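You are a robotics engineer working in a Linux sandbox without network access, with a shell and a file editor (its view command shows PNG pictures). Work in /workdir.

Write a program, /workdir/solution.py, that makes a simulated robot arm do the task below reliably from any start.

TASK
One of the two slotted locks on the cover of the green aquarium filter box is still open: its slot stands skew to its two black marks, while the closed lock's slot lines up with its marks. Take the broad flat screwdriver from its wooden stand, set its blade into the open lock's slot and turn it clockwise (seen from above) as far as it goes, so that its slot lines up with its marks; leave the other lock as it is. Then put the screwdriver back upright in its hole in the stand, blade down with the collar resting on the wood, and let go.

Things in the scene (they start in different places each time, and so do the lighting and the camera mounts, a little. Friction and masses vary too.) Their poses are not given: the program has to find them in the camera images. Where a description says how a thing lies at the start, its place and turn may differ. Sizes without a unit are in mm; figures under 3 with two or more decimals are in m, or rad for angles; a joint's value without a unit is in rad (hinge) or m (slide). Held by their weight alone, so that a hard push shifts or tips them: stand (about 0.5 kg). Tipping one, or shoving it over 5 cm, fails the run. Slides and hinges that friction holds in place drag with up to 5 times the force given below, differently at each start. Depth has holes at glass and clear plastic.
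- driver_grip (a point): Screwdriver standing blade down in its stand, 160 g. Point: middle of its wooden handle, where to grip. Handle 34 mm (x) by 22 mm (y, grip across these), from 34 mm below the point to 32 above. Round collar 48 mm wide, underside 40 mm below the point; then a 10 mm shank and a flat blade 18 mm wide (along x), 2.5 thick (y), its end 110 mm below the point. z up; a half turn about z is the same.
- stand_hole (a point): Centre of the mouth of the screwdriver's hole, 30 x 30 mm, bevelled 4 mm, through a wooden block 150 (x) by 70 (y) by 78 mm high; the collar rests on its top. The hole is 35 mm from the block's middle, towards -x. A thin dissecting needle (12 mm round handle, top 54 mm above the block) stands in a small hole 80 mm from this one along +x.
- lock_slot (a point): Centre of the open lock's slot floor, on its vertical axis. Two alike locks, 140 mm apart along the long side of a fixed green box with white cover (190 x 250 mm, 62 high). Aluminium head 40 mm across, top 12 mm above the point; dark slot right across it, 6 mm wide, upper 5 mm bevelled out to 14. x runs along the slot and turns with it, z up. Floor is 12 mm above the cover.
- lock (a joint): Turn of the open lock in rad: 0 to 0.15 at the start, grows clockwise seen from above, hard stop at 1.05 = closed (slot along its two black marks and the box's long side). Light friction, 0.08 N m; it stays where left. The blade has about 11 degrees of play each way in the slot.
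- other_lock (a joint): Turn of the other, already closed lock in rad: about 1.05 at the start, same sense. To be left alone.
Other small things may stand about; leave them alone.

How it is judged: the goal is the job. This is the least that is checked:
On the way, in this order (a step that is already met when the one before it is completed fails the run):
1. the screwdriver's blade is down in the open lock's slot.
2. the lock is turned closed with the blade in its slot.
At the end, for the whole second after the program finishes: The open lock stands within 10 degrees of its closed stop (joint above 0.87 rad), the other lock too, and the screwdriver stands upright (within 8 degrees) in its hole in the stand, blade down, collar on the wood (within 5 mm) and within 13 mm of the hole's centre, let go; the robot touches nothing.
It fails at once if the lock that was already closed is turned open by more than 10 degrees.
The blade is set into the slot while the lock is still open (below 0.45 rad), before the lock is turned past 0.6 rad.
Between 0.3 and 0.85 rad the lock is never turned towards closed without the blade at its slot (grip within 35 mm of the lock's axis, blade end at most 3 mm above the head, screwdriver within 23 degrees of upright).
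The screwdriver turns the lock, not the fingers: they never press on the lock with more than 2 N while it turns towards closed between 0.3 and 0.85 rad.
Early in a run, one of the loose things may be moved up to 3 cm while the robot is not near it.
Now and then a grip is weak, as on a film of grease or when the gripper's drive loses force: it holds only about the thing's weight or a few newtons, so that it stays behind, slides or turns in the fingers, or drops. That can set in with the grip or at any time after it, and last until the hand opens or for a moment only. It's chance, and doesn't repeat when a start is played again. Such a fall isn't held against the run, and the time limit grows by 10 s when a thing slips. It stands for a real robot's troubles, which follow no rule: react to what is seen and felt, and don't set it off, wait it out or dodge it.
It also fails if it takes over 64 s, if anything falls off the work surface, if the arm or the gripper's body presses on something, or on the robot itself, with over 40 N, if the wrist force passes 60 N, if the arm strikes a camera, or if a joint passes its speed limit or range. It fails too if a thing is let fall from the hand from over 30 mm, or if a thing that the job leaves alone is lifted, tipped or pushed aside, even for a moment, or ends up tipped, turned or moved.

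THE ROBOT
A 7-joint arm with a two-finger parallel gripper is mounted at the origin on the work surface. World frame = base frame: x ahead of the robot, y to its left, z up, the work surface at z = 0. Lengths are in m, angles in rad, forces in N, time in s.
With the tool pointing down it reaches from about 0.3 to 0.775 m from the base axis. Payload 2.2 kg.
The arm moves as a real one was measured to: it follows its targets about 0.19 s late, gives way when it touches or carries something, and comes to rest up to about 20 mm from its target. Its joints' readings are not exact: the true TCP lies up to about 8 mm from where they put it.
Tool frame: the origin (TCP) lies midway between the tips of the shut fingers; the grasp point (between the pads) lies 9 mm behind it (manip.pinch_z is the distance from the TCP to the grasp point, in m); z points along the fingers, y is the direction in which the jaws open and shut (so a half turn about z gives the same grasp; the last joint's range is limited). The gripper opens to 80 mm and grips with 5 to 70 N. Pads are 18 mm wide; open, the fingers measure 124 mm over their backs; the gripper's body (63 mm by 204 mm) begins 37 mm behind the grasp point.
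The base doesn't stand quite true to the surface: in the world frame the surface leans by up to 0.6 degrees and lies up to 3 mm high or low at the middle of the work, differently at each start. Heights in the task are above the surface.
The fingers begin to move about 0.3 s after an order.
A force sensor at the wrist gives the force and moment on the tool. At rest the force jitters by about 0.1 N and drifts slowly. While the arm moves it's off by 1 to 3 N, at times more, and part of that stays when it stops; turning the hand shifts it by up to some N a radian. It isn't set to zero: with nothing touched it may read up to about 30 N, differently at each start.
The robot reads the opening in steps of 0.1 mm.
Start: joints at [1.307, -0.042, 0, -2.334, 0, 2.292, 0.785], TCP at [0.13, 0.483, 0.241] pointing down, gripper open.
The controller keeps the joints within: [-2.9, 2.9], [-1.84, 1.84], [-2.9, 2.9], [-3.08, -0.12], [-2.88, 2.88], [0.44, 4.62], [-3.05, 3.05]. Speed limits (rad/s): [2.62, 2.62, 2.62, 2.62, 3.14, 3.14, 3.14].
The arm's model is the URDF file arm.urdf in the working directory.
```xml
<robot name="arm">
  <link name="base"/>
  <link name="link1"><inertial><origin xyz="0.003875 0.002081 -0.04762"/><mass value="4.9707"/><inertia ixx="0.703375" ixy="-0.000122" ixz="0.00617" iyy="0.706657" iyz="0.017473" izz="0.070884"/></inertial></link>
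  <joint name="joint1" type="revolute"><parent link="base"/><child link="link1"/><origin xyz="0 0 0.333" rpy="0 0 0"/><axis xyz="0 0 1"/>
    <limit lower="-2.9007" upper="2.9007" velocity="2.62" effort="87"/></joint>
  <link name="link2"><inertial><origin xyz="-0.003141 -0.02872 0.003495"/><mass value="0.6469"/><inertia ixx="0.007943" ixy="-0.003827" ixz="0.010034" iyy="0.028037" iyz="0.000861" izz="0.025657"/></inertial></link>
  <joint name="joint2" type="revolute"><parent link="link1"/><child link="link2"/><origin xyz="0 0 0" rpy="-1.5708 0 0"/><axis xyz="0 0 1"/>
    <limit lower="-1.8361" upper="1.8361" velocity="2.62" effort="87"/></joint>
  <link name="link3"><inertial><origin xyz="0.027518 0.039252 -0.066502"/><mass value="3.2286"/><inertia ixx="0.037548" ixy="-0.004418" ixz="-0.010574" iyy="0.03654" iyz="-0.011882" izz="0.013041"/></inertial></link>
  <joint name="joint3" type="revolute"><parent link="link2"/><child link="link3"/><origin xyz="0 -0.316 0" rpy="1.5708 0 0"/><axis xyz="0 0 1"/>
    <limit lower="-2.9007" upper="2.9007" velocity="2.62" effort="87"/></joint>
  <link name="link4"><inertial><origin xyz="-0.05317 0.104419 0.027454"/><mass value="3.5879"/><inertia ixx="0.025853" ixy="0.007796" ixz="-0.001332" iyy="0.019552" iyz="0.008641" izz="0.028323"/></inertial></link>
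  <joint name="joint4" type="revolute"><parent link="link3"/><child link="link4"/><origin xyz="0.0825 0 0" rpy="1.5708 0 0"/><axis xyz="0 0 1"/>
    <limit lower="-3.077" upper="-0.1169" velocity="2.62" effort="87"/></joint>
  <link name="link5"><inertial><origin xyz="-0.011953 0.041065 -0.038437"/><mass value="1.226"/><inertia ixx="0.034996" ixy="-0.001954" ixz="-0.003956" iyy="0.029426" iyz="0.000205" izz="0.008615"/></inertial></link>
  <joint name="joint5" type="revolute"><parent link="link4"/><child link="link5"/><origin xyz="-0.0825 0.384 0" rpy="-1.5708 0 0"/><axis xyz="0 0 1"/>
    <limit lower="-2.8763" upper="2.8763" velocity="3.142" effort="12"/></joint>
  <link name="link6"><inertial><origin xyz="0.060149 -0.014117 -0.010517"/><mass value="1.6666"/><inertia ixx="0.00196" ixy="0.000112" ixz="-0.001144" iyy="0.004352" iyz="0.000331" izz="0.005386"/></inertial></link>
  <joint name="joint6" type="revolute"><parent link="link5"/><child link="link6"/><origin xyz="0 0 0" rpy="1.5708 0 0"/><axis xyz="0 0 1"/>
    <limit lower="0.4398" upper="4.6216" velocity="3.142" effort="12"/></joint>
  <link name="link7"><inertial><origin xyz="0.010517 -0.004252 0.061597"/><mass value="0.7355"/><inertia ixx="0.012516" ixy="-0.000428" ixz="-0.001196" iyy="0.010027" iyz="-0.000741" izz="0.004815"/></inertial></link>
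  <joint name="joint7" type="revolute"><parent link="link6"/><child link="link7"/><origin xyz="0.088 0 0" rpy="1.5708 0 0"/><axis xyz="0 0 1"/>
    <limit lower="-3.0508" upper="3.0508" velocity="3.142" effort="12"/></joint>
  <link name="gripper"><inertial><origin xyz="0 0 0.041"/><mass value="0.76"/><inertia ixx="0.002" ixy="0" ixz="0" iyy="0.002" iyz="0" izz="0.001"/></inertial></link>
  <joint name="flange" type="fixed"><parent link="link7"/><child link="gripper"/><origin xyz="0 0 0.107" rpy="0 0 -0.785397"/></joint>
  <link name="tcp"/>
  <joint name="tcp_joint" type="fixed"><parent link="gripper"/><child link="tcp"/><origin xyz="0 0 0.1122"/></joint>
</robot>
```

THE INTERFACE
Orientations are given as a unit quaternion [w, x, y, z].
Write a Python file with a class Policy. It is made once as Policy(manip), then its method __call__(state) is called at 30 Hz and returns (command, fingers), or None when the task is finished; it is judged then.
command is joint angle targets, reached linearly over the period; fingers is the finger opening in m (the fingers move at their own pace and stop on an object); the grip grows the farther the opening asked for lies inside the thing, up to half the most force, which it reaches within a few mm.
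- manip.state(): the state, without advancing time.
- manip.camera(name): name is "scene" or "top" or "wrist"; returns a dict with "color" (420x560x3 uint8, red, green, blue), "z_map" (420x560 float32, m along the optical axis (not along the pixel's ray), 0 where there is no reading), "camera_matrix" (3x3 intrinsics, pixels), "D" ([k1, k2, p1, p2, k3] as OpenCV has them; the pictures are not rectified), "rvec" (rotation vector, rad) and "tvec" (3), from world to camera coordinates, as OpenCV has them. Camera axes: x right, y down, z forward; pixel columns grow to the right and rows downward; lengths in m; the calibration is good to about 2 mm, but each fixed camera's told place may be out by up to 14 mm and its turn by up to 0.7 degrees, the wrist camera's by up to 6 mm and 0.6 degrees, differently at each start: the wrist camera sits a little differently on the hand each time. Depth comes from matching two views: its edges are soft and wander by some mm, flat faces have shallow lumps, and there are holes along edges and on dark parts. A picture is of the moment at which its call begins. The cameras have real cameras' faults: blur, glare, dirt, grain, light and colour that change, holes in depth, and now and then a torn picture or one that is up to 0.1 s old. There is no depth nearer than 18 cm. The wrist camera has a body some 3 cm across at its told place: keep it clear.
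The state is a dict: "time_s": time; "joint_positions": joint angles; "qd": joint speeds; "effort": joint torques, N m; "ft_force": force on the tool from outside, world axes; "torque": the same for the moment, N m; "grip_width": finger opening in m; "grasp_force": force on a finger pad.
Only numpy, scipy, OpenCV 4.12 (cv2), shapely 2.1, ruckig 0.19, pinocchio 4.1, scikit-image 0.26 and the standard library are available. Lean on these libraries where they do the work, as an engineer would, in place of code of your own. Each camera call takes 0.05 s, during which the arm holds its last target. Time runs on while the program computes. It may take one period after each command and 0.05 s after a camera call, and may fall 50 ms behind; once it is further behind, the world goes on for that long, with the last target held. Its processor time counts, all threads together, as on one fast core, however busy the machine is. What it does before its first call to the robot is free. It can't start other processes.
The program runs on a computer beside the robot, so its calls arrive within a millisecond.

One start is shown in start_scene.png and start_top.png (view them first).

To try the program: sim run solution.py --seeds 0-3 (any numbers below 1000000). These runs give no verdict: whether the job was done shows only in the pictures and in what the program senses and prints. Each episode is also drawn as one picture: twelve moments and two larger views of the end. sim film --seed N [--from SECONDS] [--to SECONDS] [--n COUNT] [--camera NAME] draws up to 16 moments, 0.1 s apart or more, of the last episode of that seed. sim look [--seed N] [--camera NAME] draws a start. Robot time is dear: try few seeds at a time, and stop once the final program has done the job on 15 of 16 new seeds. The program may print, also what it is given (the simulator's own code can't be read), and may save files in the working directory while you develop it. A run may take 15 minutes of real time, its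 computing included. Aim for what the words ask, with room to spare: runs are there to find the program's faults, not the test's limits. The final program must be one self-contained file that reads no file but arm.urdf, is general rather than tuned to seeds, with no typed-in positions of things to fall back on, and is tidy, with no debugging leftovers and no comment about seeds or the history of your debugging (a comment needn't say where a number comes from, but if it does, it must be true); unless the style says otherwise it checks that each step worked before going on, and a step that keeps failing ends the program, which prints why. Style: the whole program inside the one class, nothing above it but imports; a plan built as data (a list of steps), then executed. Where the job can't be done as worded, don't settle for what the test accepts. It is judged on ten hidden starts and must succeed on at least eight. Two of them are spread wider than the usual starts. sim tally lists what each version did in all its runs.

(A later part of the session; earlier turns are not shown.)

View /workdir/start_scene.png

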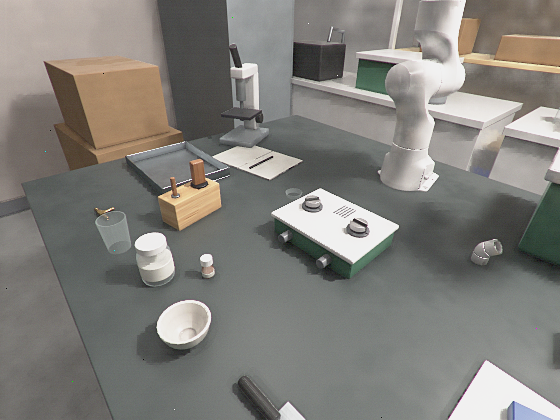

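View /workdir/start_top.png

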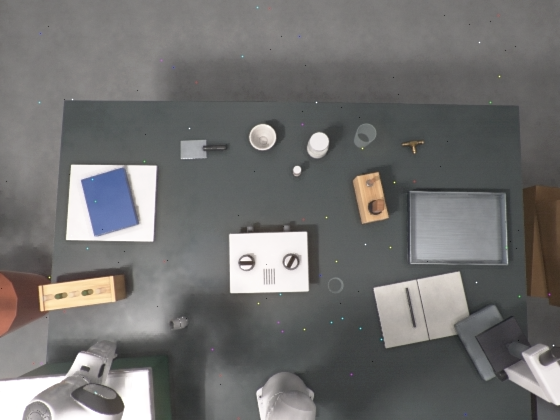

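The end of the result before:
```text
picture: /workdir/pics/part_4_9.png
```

```bash
cd /workdir && . ./mk.sh; mk "{'7119':('withdraw',.7,.3,.026,1)}"; sim run devf.py --seeds 10 2>&1 | tail -60
```

```text
seed 10: ran (26.95 s)
  peaks (forces smoothed over 0.04 s; joint_speed as a share of its limit): {'wrist_N': 4.09, 'joint_speed': 0.7}
  printed:
    tag 7119
    [  0.1] survey  [0.86, 0.79]
    [  5.5] read locks [0.6762 0.2272 0.0915] skew 0.934 closed 1.36 n [-0.0142  0.0018  0.9999] fix [2.6338 3.4854] [0.86, 0.67, 0.69, 0.86, 0.68, 0.74]
    [  7.8] find screwdriver h [ 0.5609 -0.2591  0.1539] dyaw -0.15 off [ 1.657  -0.9648 72.0228] [0.76, 0.82]
    [ 10.9] grip held [ 0.1507  0.     28.2535 11.2421] w 0.0219 f 35.0 []
    [ 13.0] lift  [(-1, 0, 0, -11)]
    [ 18.7] set blade blade-head [  1.8671   0.143  -11.7042] [0.67, (-1, 0, 1, -19), (-4, 0, -1, 47)]
    [ 22.6] turn  [(-5, 0, -1, 53)]
    23.6 s, weak grip on the screwdriver: the fingers have lost force
    24.1 s, withdraw: the screwdriver is no longer in the hand
    25.3 s, find fallen: the screwdriver is not to be seen lying flat within reach
    25.6 s, find fallen: the screwdriver is not to be seen lying flat within reach
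    Giving up: 'find fallen' failed 2 times.
seed 10 drawn, picture: /workdir/pics/film_44_10.png
1 run
```

View /workdir/pics/film_44_10.png

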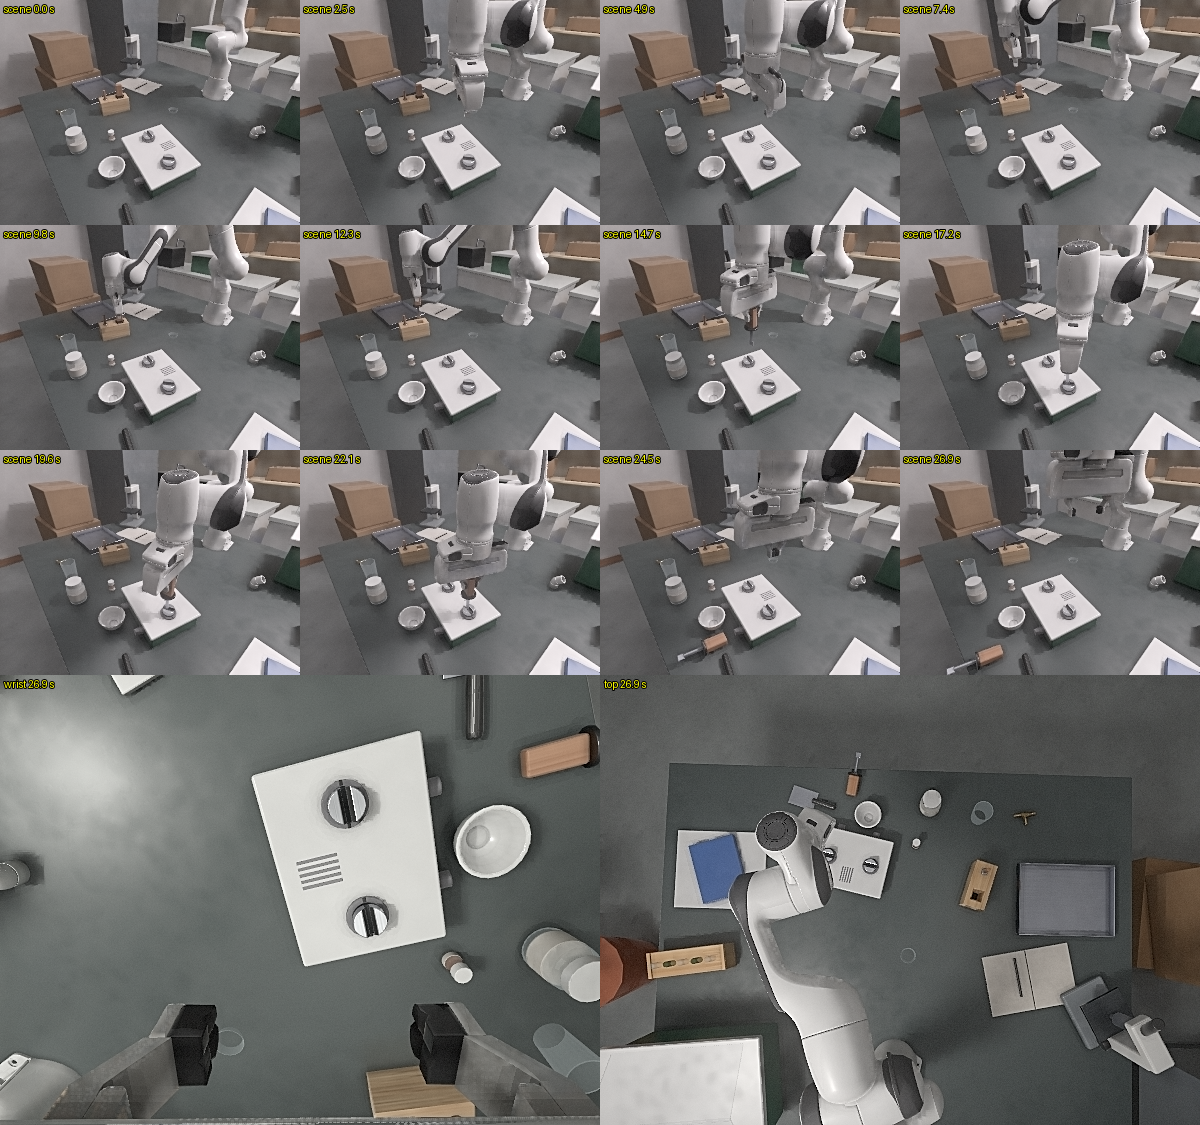

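```bash
cd /workdir && . ./mk.sh; mk "{'7119':('find hole',.9,.3,.026,1)}"; sim run devf.py --seeds 10 2>&1 | tail -60
```

```text
seed 10: ran (60.88 s, 0.2 s of it while the program computed)
  peaks (forces smoothed over 0.04 s; joint_speed as a share of its limit): {'wrist_N': 7.3, 'joint_speed': 0.77}
  printed:
    tag 7119
    [  0.1] survey  [0.86, 0.79]
    [  5.5] read locks [0.6762 0.2272 0.0915] skew 0.934 closed 1.36 n [-0.0142  0.0018  0.9999] fix [2.6338 3.4854] [0.86, 0.67, 0.69, 0.86, 0.68, 0.74]
    [  7.8] find screwdriver h [ 0.5609 -0.2591  0.1539] dyaw -0.15 off [ 1.657  -0.9648 72.0228] [0.76, 0.82]
    [ 10.9] grip held [ 0.1508  0.     28.2535 11.2279] w 0.0219 f 35.0 []
    [ 13.1] lift  [(-1, 0, 0, -27)]
    [ 18.8] set blade blade-head [  1.7365   0.2381 -11.6977] [0.68, (-2, 0, -3, -3), (-4, 0, 0, 39)]
    [ 22.7] turn  [(-5, 0, -3, 54)]
    [ 24.4] withdraw skew 0.1 [0.73]
    25.6 s, weak grip on the screwdriver: the fingers have lost force
    26.1 s, find hole: the screwdriver is no longer in the hand
    27.2 s, find screwdriver: no upright handle over the stand (0.03)
    [ 29.9] find fallen namespace(top=array([ 0.5728, -0.2308,  0.0151]), heading=np.float64(1.437324913937984), slope=np.float64(0.17743706914737967), width=0.034, ground=np.float64(0.004811243727633177)) [0.79, 0.04, 0.8, 0.03, 0.8, 0.03, 0.61, 0.4, 0.68]
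    33.0 s, weak grip on the screwdriver: the fingers have lost force
    33.3 s, lay out: the screwdriver is no longer in the hand
    [ 37.2] find fallen namespace(top=array([ 0.5765, -0.2315,  0.015 ]), heading=np.float64(1.4221955709467238), slope=np.float64(0.18370977629736968), width=0.034, ground=np.float64(0.004880483776282975)) [0.58, 0.42, 0.68]
    41.2 s, weak grip on the screwdriver: the fingers have lost force
    [ 46.8] lay out [ 0.4833 -0.014   0.0818  1.4208  0.    ] None 0.009088 []
    [ 52.6] stand up [ 0.5503 -0.1909  0.2706  1.6479  0.8698] [-0.0026  0.      0.0325  0.8698] 0.03408 []
    [ 53.0] find hole hole [ 0.5593 -0.2581  0.0823] [0.63]
    [ 56.1] seat blade-hole [  1.5942  -0.7263 -69.8956] []
    [ 58.0] let go  []
    [ 59.4] check job h [ 0.5597 -0.2637  0.1539] dyaw 0.26 off [ 2.7834  2.3772 71.9861] [0.74, 0.8]
    Done: the lock is closed and the screwdriver is back in its stand.
seed 10 drawn, picture: /workdir/pics/film_45_10.png
1 run
```

```bash
cd /workdir && md5sum solution.py && sim run solution.py --seeds 100-105 2>&1 | tail -80
```

```text
64f2d08040b3a8c4f8d1bb404a4149e1  solution.py
seed 100: ran (35.61 s, 0.17 s of it while the program computed)
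  peaks (forces smoothed over 0.04 s; joint_speed as a share of its limit): {'wrist_N': 6.54, 'joint_speed': 0.75}
  printed:
    14.8 s, weak grip on the screwdriver: the fingers have lost force
    Done: the lock is closed and the screwdriver is back in its stand.
seed 101: ran (33.63 s, 0.05 s of it while the program computed)
  peaks (forces smoothed over 0.04 s; joint_speed as a share of its limit): {'wrist_N': 4.16, 'joint_speed': 0.75}
  printed:
    Done: the lock is closed and the screwdriver is back in its stand.
seed 102: ran (31.48 s, 0.1 s of it while the program computed)
  peaks (forces smoothed over 0.04 s; joint_speed as a share of its limit): {'wrist_N': 7.93, 'joint_speed': 0.75}
  printed:
    Done: the lock is closed and the screwdriver is back in its stand.
seed 103: ran (33.57 s, 0.16 s of it while the program computed)
  peaks (forces smoothed over 0.04 s; joint_speed as a share of its limit): {'wrist_N': 4.09, 'joint_speed': 0.74}
  printed:
    Done: the lock is closed and the screwdriver is back in its stand.
seed 104: ran (32.72 s)
  peaks (forces smoothed over 0.04 s; joint_speed as a share of its limit): {'wrist_N': 6.82, 'joint_speed': 0.74}
  printed:
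    Done: the lock is closed and the screwdriver is back in its stand.
seed 105: ran (33.4 s, 0.05 s of it while the program computed)
  peaks (forces smoothed over 0.04 s; joint_speed as a share of its limit): {'wrist_N': 5.49, 'joint_speed': 0.7}
  printed:
    Done: the lock is closed and the screwdriver is back in its stand.
seed 100 drawn, picture: /workdir/pics/film_51_100.png
seed 101 drawn, picture: /workdir/pics/film_51_101.png
seed 102 drawn, picture: /workdir/pics/film_51_102.png
seed 103 drawn, picture: /workdir/pics/film_51_103.png
seed 104 drawn, picture: /workdir/pics/film_51_104.png
seed 105 drawn, picture: /workdir/pics/film_51_105.png
6 run
```

View /workdir/pics/film_51_100.png

```bash
cd /workdir && cat > ends.py <<'E'
import sys,cv2,glob,numpy as np
rows=[]
for s in sys.argv[1:]:
    f=sorted(glob.glob(f'pics/film_*_{s}.png'))[-1]; im=cv2.imread(f)
    first=cv2.resize(im[:225,:300],(600,450),interpolation=cv2.INTER_CUBIC)
    last=cv2.resize(im[450:675,900:],(600,450),interpolation=cv2.INTER_CUBIC)
    r=np.hstack([first,last,im[675:1125]]); cv2.putText(r,s,(10,440),0,1,(0,255,255),2); rows.append(r)
cv2.imwrite('ends.png',cv2.resize(np.vstack(rows),None,fx=.8,fy=.8,interpolation=cv2.INTER_AREA))
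E
python3 ends.py 101 102 103 && mv ends.png e1.png && python3 ends.py 104 105 && mv ends.png e2.png
```

View /workdir/e1.png

View /workdir/e2.png

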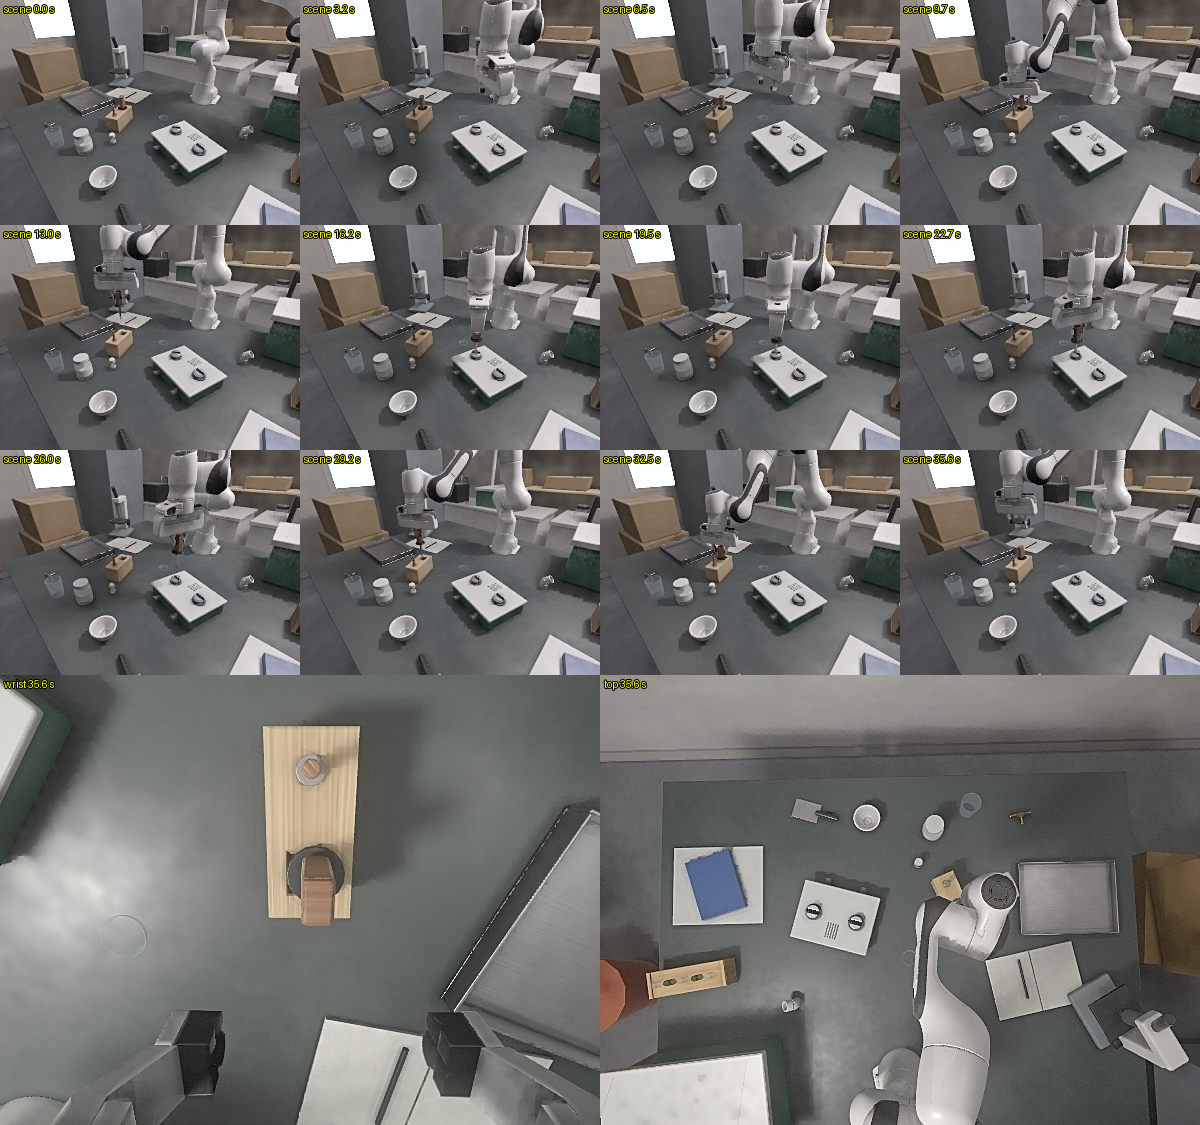

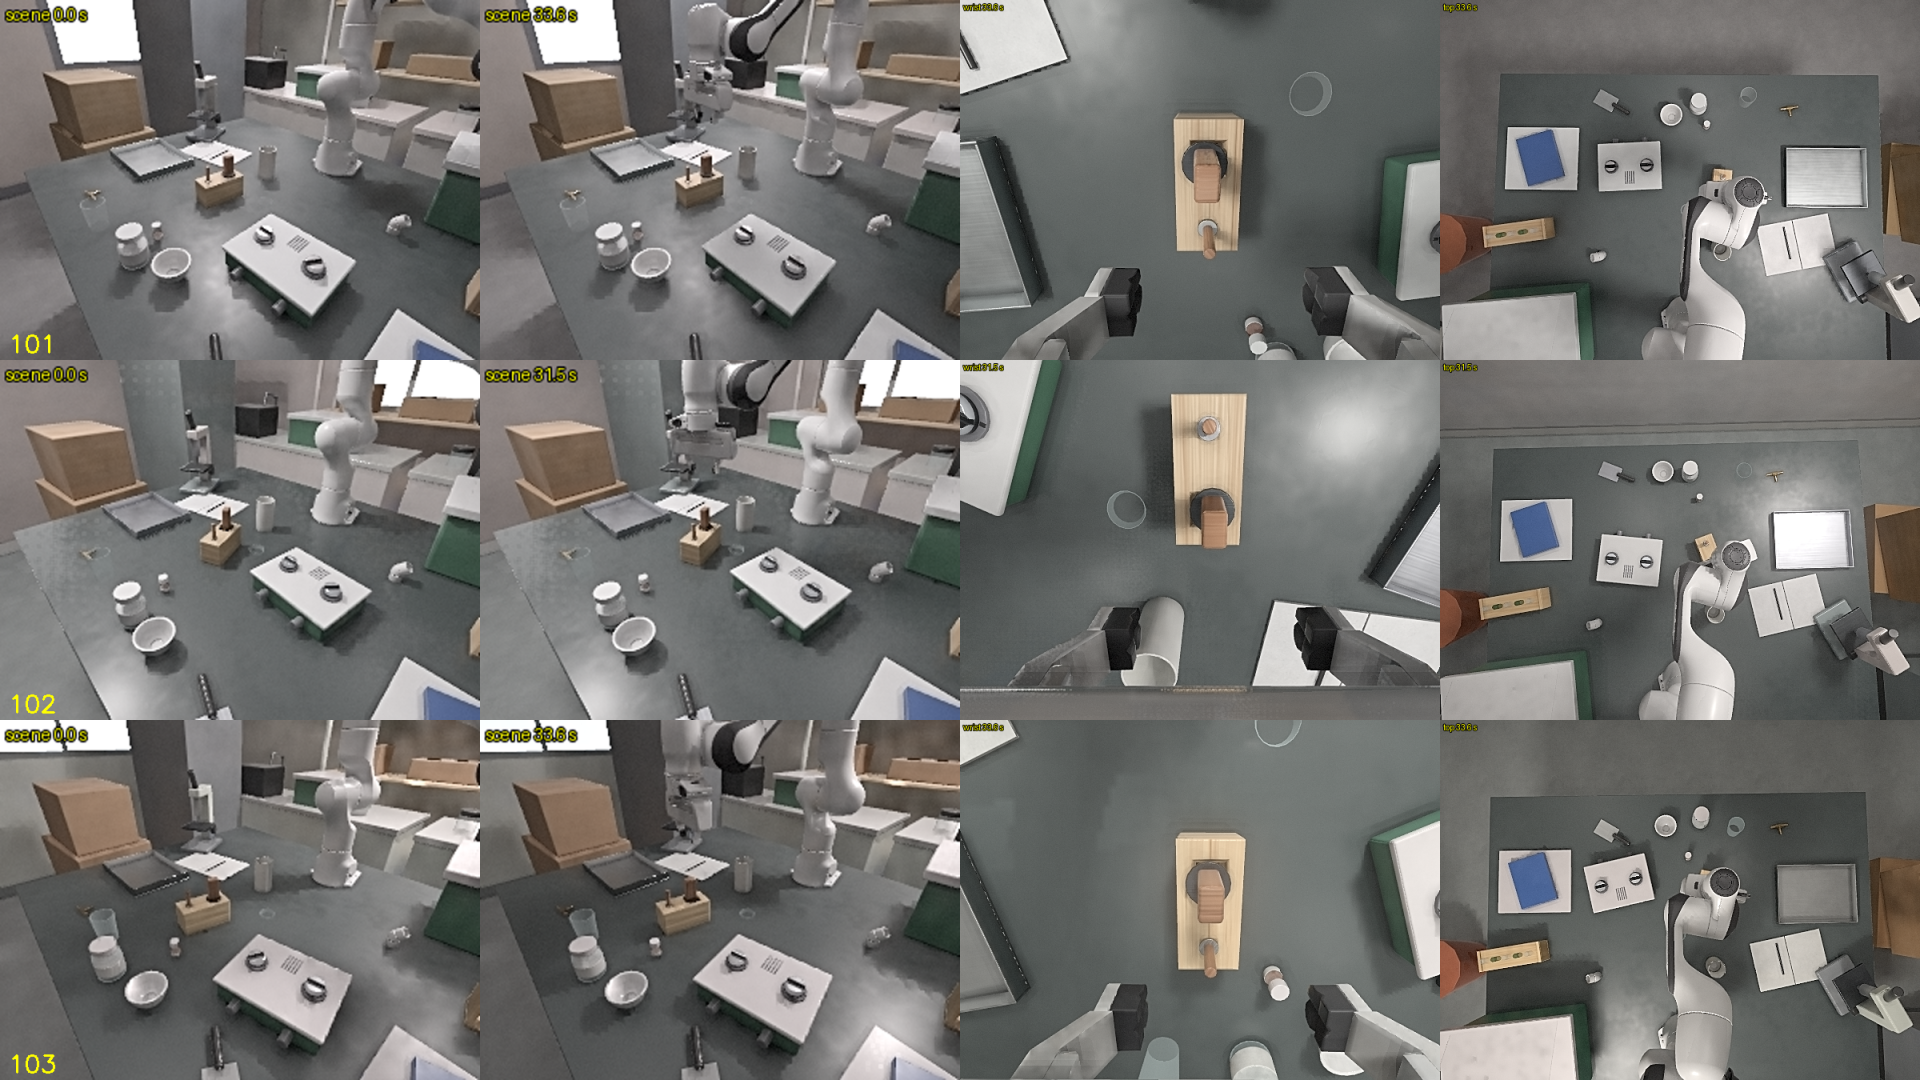

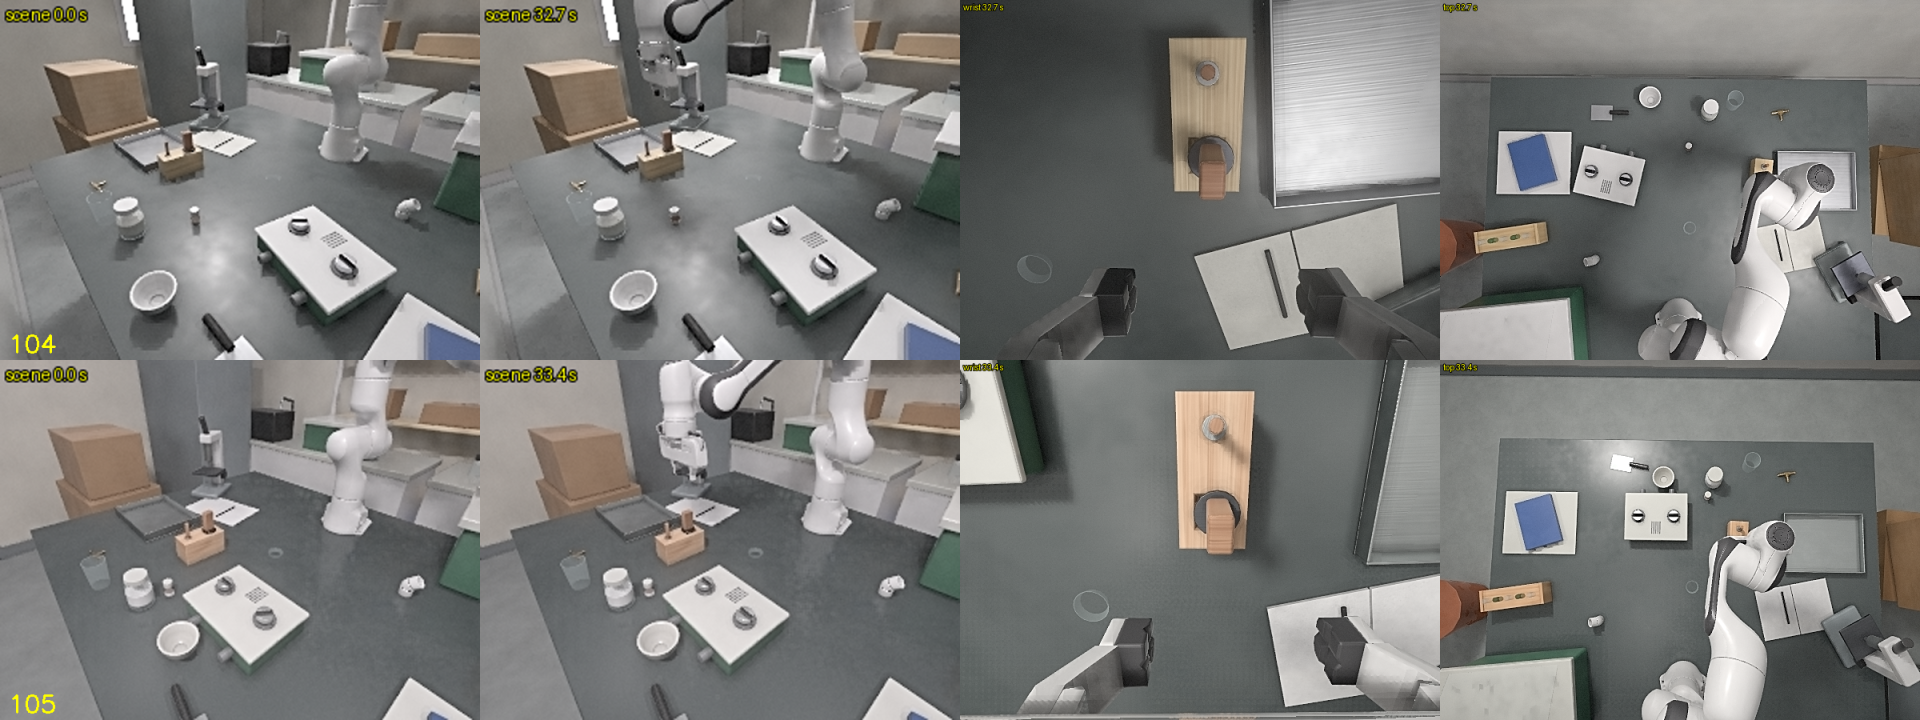

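```bash
cd /workdir && sim run solution.py --seeds 106-110 2>&1 | tail -80; python3 ends.py 106 107 108 && mv ends.png e1.png && python3 ends.py 109 110 && mv ends.png e2.png
```

View /workdir/e1.png

View /workdir/e2.png

```text
seed 106: ran (32.62 s, 0.11 s of it while the program computed)
  peaks (forces smoothed over 0.04 s; joint_speed as a share of its limit): {'wrist_N': 4.34, 'joint_speed': 0.76}
  printed:
    Done: the lock is closed and the screwdriver is back in its stand.
seed 107: ran (34.05 s)
  peaks (forces smoothed over 0.04 s; joint_speed as a share of its limit): {'wrist_N': 4.23, 'joint_speed': 0.75}
  printed:
    Done: the lock is closed and the screwdriver is back in its stand.
seed 108: ran (39.77 s, 0.17 s of it while the program computed)
  peaks (forces smoothed over 0.04 s; joint_speed as a share of its limit): {'wrist_N': 5.53, 'joint_speed': 0.76}
  printed:
    10.4 s, weak grip on the screwdriver: the fingers have lost force
    10.4 s, lift: putting the screwdriver down to grip it anew
    15.3 s, check job: the lock is still open
    Done: the lock is closed and the screwdriver is back in its stand.
seed 109: ran (31.71 s, 0.12 s of it while the program computed)
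  peaks (forces smoothed over 0.04 s; joint_speed as a share of its limit): {'wrist_N': 8.79, 'joint_speed': 0.74}
  printed:
    Done: the lock is closed and the screwdriver is back in its stand.
seed 110: ran (31.38 s, 0.17 s of it while the program computed)
  peaks (forces smoothed over 0.04 s; joint_speed as a share of its limit): {'wrist_N': 3.29, 'joint_speed': 0.74}
  printed:
    Done: the lock is closed and the screwdriver is back in its stand.
seed 106 drawn, picture: /workdir/pics/film_56_106.png
seed 107 drawn, picture: /workdir/pics/film_56_107.png
seed 108 drawn, picture: /workdir/pics/film_56_108.png
seed 109 drawn, picture: /workdir/pics/film_56_109.png
seed 110 drawn, picture: /workdir/pics/film_56_110.png
5 run
```

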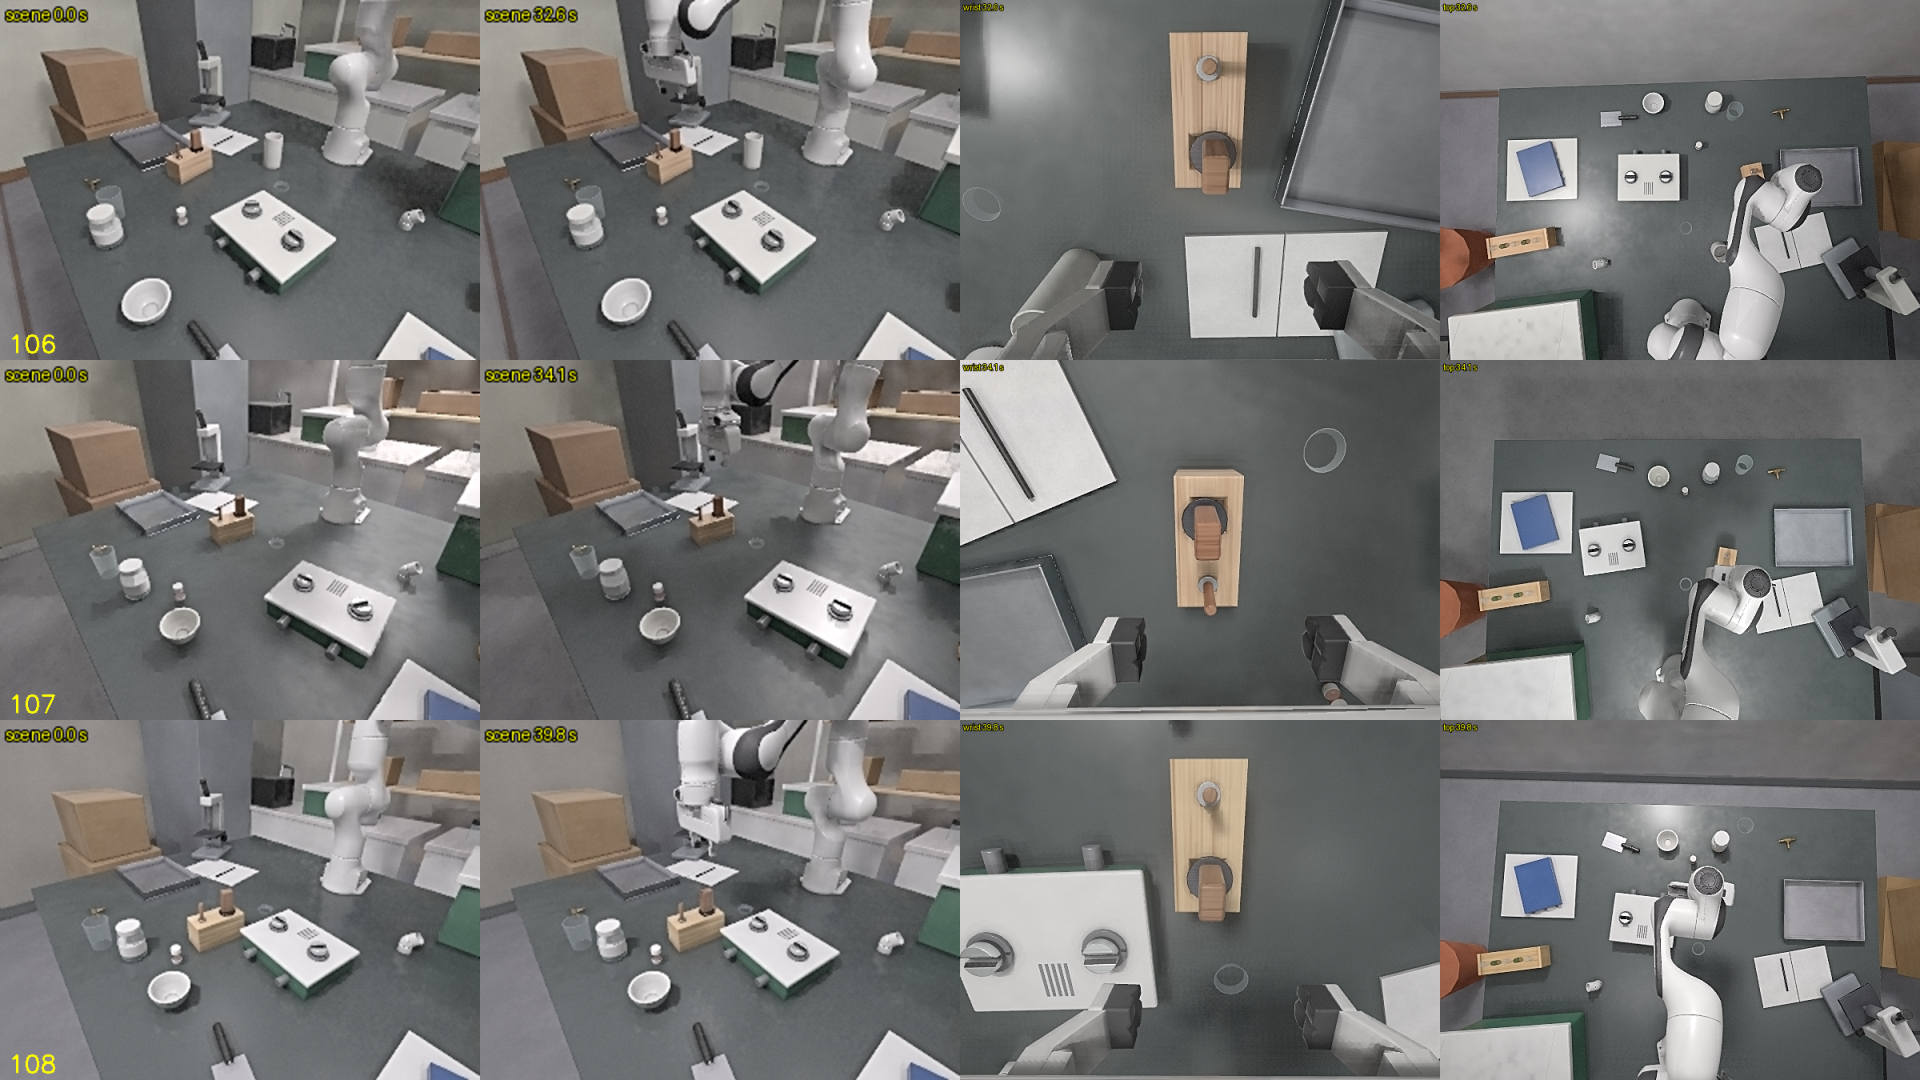

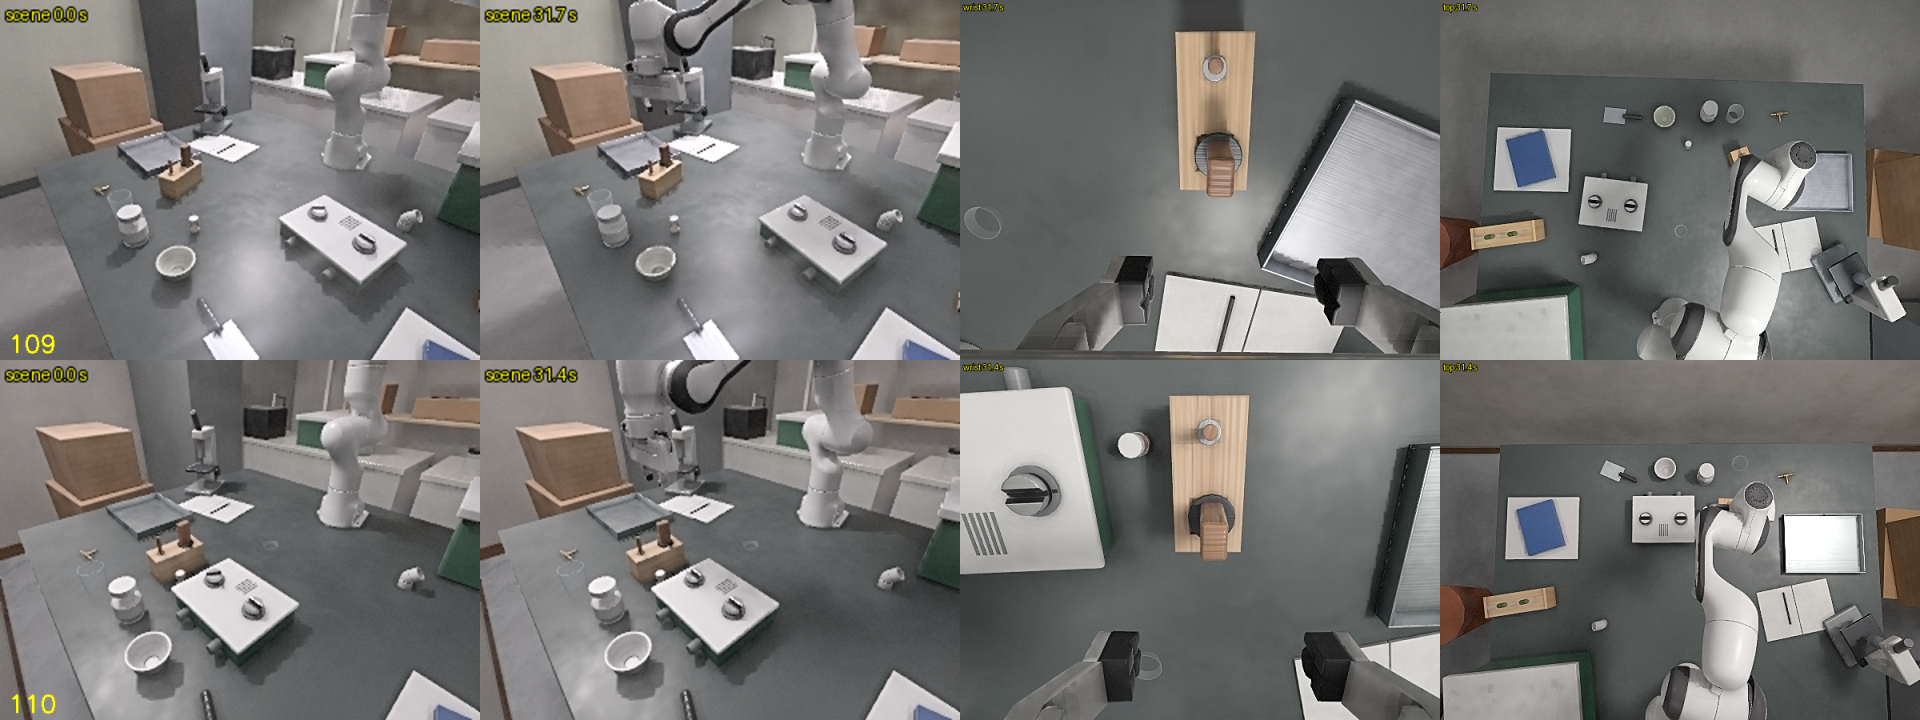

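```bash
cd /workdir && sim run solution.py --seeds 111-115 2>&1 | tail -80; python3 ends.py 111 112 113 && mv ends.png e1.png && python3 ends.py 114 115 && mv ends.png e2.png
```

View /workdir/e1.png

View /workdir/e2.png

```text
seed 111: ran (31.02 s, 0.1 s of it while the program computed)
  peaks (forces smoothed over 0.04 s; joint_speed as a share of its limit): {'wrist_N': 5.01, 'joint_speed': 0.76}
  printed:
    Done: the lock is closed and the screwdriver is back in its stand.
seed 112: ran (31.85 s, 0.17 s of it while the program computed)
  peaks (forces smoothed over 0.04 s; joint_speed as a share of its limit): {'wrist_N': 6.03, 'joint_speed': 0.75}
  printed:
    Done: the lock is closed and the screwdriver is back in its stand.
seed 113: ran (32.47 s, 0.16 s of it while the program computed)
  peaks (forces smoothed over 0.04 s; joint_speed as a share of its limit): {'wrist_N': 5.91, 'joint_speed': 0.76}
  printed:
    Done: the lock is closed and the screwdriver is back in its stand.
seed 114: ran (32.14 s, 0.16 s of it while the program computed)
  peaks (forces smoothed over 0.04 s; joint_speed as a share of its limit): {'wrist_N': 6.44, 'joint_speed': 0.76}
  printed:
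    Done: the lock is closed and the screwdriver is back in its stand.
seed 115: ran (44.04 s, 0.11 s of it while the program computed)
  peaks (forces smoothed over 0.04 s; joint_speed as a share of its limit): {'wrist_N': 5.9, 'joint_speed': 0.76}
  printed:
    13.3 s, weak grip on the screwdriver: the fingers have lost force
    20.8 s, weak grip on the screwdriver: the fingers have lost force
    22.0 s, turn: the grip gave way
    28.8 s, weak grip on the screwdriver: it has moved in the fingers
    28.8 s, turn: the grip gave way
    Done: the lock is closed and the screwdriver is back in its stand.
seed 111 drawn, picture: /workdir/pics/film_61_111.png
seed 112 drawn, picture: /workdir/pics/film_61_112.png
seed 113 drawn, picture: /workdir/pics/film_61_113.png
seed 114 drawn, picture: /workdir/pics/film_61_114.png
seed 115 drawn, picture: /workdir/pics/film_61_115.png
5 run
```

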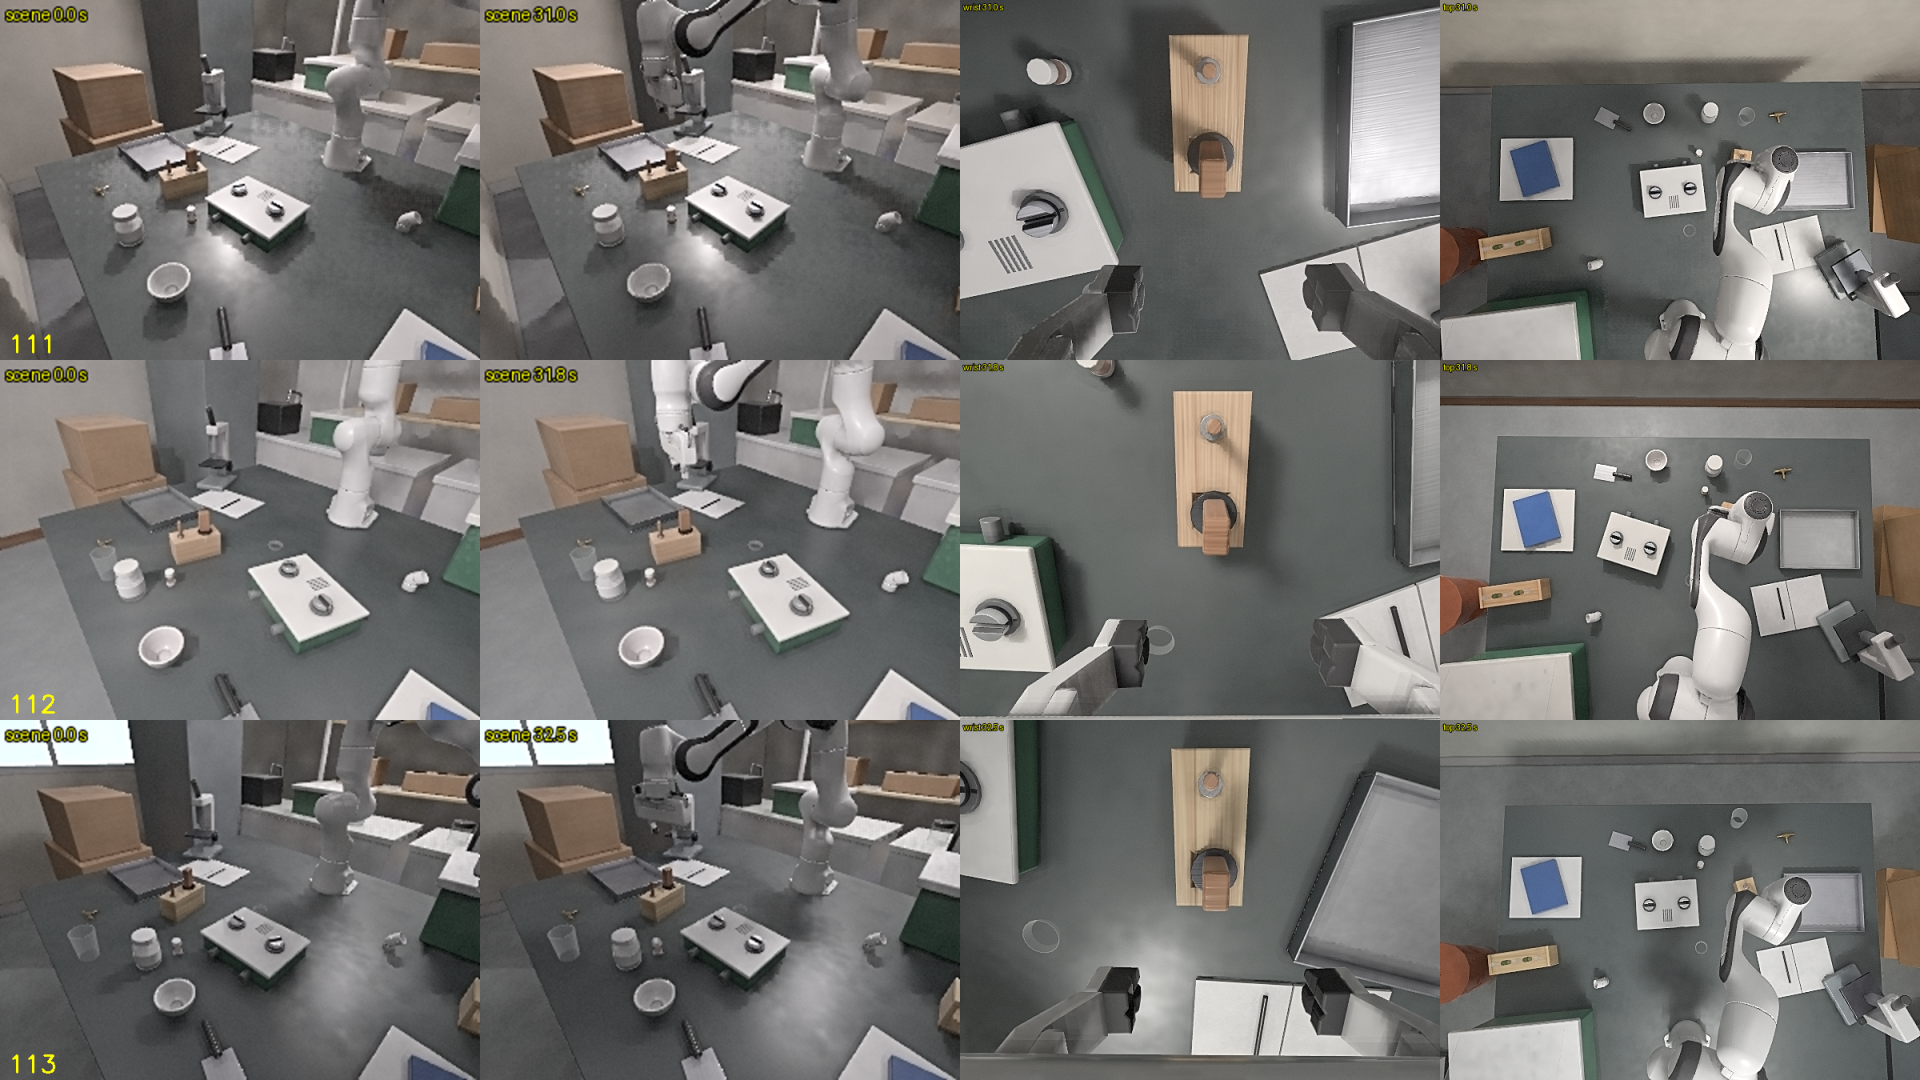

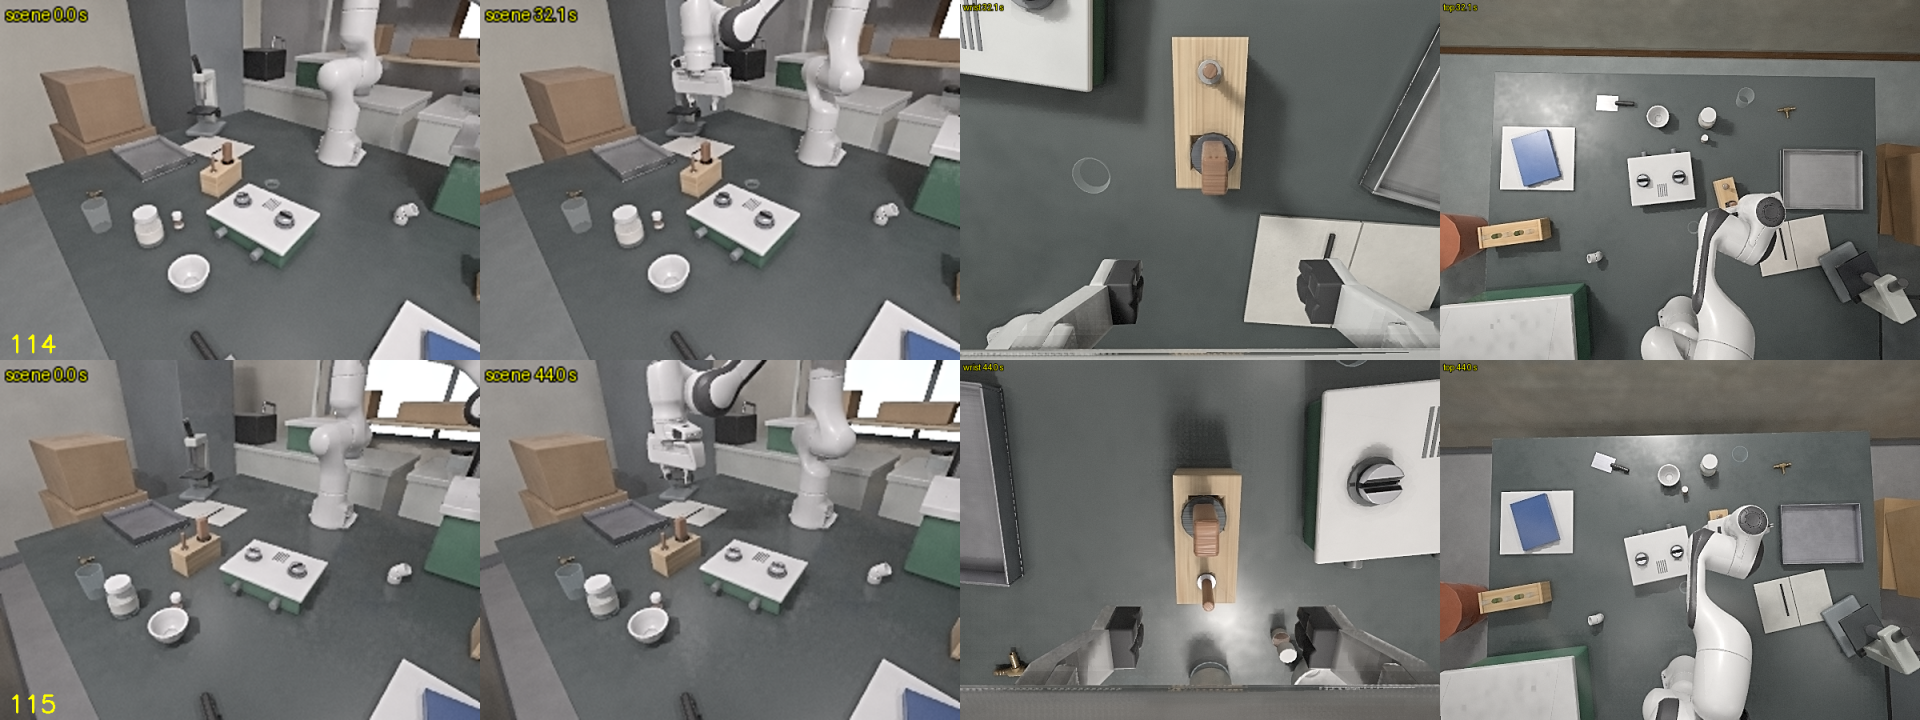

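```bash
cd /workdir && sim film --seed 115 --from 17 --to 35 --n 16 --camera wrist; sim tally; md5sum solution.py; grep -n -i -E "seed|debug|todo|open\(" solution.py; python3 -m pyflakes solution.py 2>&1 | head
```

```text
picture: /workdir/pics/part_5_115.png
versions 1-3: 8 runs
version 4, dev.py: 3 runs, on seeds 0-2; peak wrist force 10 N, highest fall 0 mm, largest shift of a thing to be left alone 0 mm
version 5, dev.py: 6 runs, on seeds 3-8; peak wrist force 43 N, highest fall 0 mm, largest shift of a thing to be left alone 1 mm
version 6, dev.py: 6 runs, on seeds 5-6,8-11; peak wrist force 8 N, highest fall 0 mm, largest shift of a thing to be left alone 0 mm
version 7, devf.py: 4 runs, on seeds 5-6,8-9; peak wrist force 5 N, highest fall 133 mm, largest shift of a thing to be left alone 0 mm
version 8, devf.py: 4 runs, on seeds 5-6,8-9; peak wrist force 9 N, highest fall 133 mm, largest shift of a thing to be left alone 59 mm
version 9, devf.py: 4 runs, on seeds 5-6,8-9; peak wrist force 12 N, highest fall 125 mm, largest shift of a thing to be left alone 109 mm
version 10, devf.py: 4 runs, on seeds 4-5,9-10; peak wrist force 5 N, highest fall 113 mm, largest shift of a thing to be left alone 120 mm
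version 11, devf.py: 3 runs, on seeds 3,7,9; peak wrist force 5 N, highest fall 109 mm, largest shift of a thing to be left alone 1 mm
version 12, devf.py: 1 runs, on seeds 9; peak wrist force 4 N, highest fall 188 mm, largest shift of a thing to be left alone 0 mm
version 13, devf.py: 1 runs, on seeds 10; peak wrist force 4 N, highest fall 114 mm, largest shift of a thing to be left alone 0 mm
version 14, devf.py: 1 runs, on seeds 10; peak wrist force 7 N, highest fall 125 mm, largest shift of a thing to be left alone 1 mm
version 15, solution.py as it stands: 16 runs, on seeds 100-115; peak wrist force 9 N, highest fall 0 mm, largest shift of a thing to be left alone 0 mm
64f2d08040b3a8c4f8d1bb404a4149e1  solution.py
80:        def lock_open():
95:            Step("renew grip", self.renew_grip, "renew grip", 3, lambda: lock_open() and self.slipped),
```

View /workdir/pics/part_5_115.png

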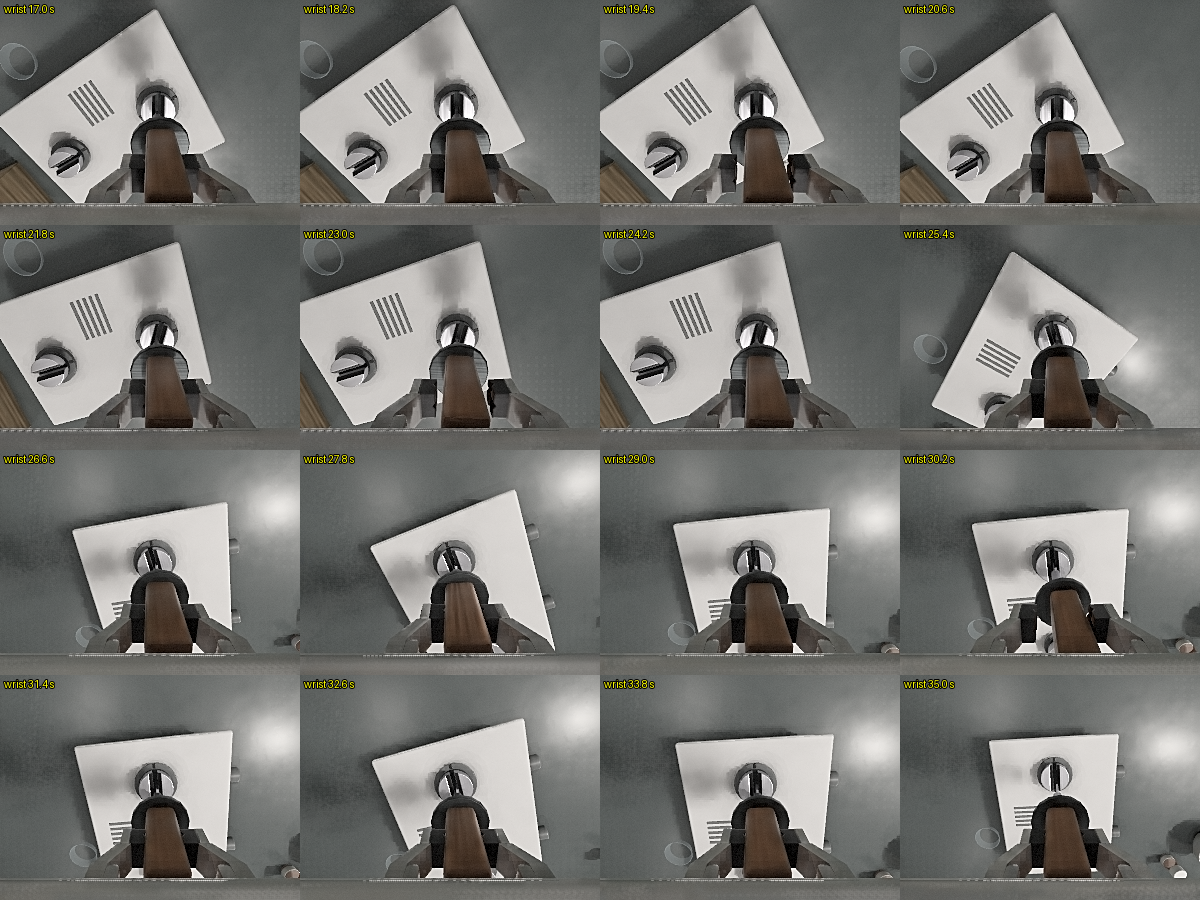

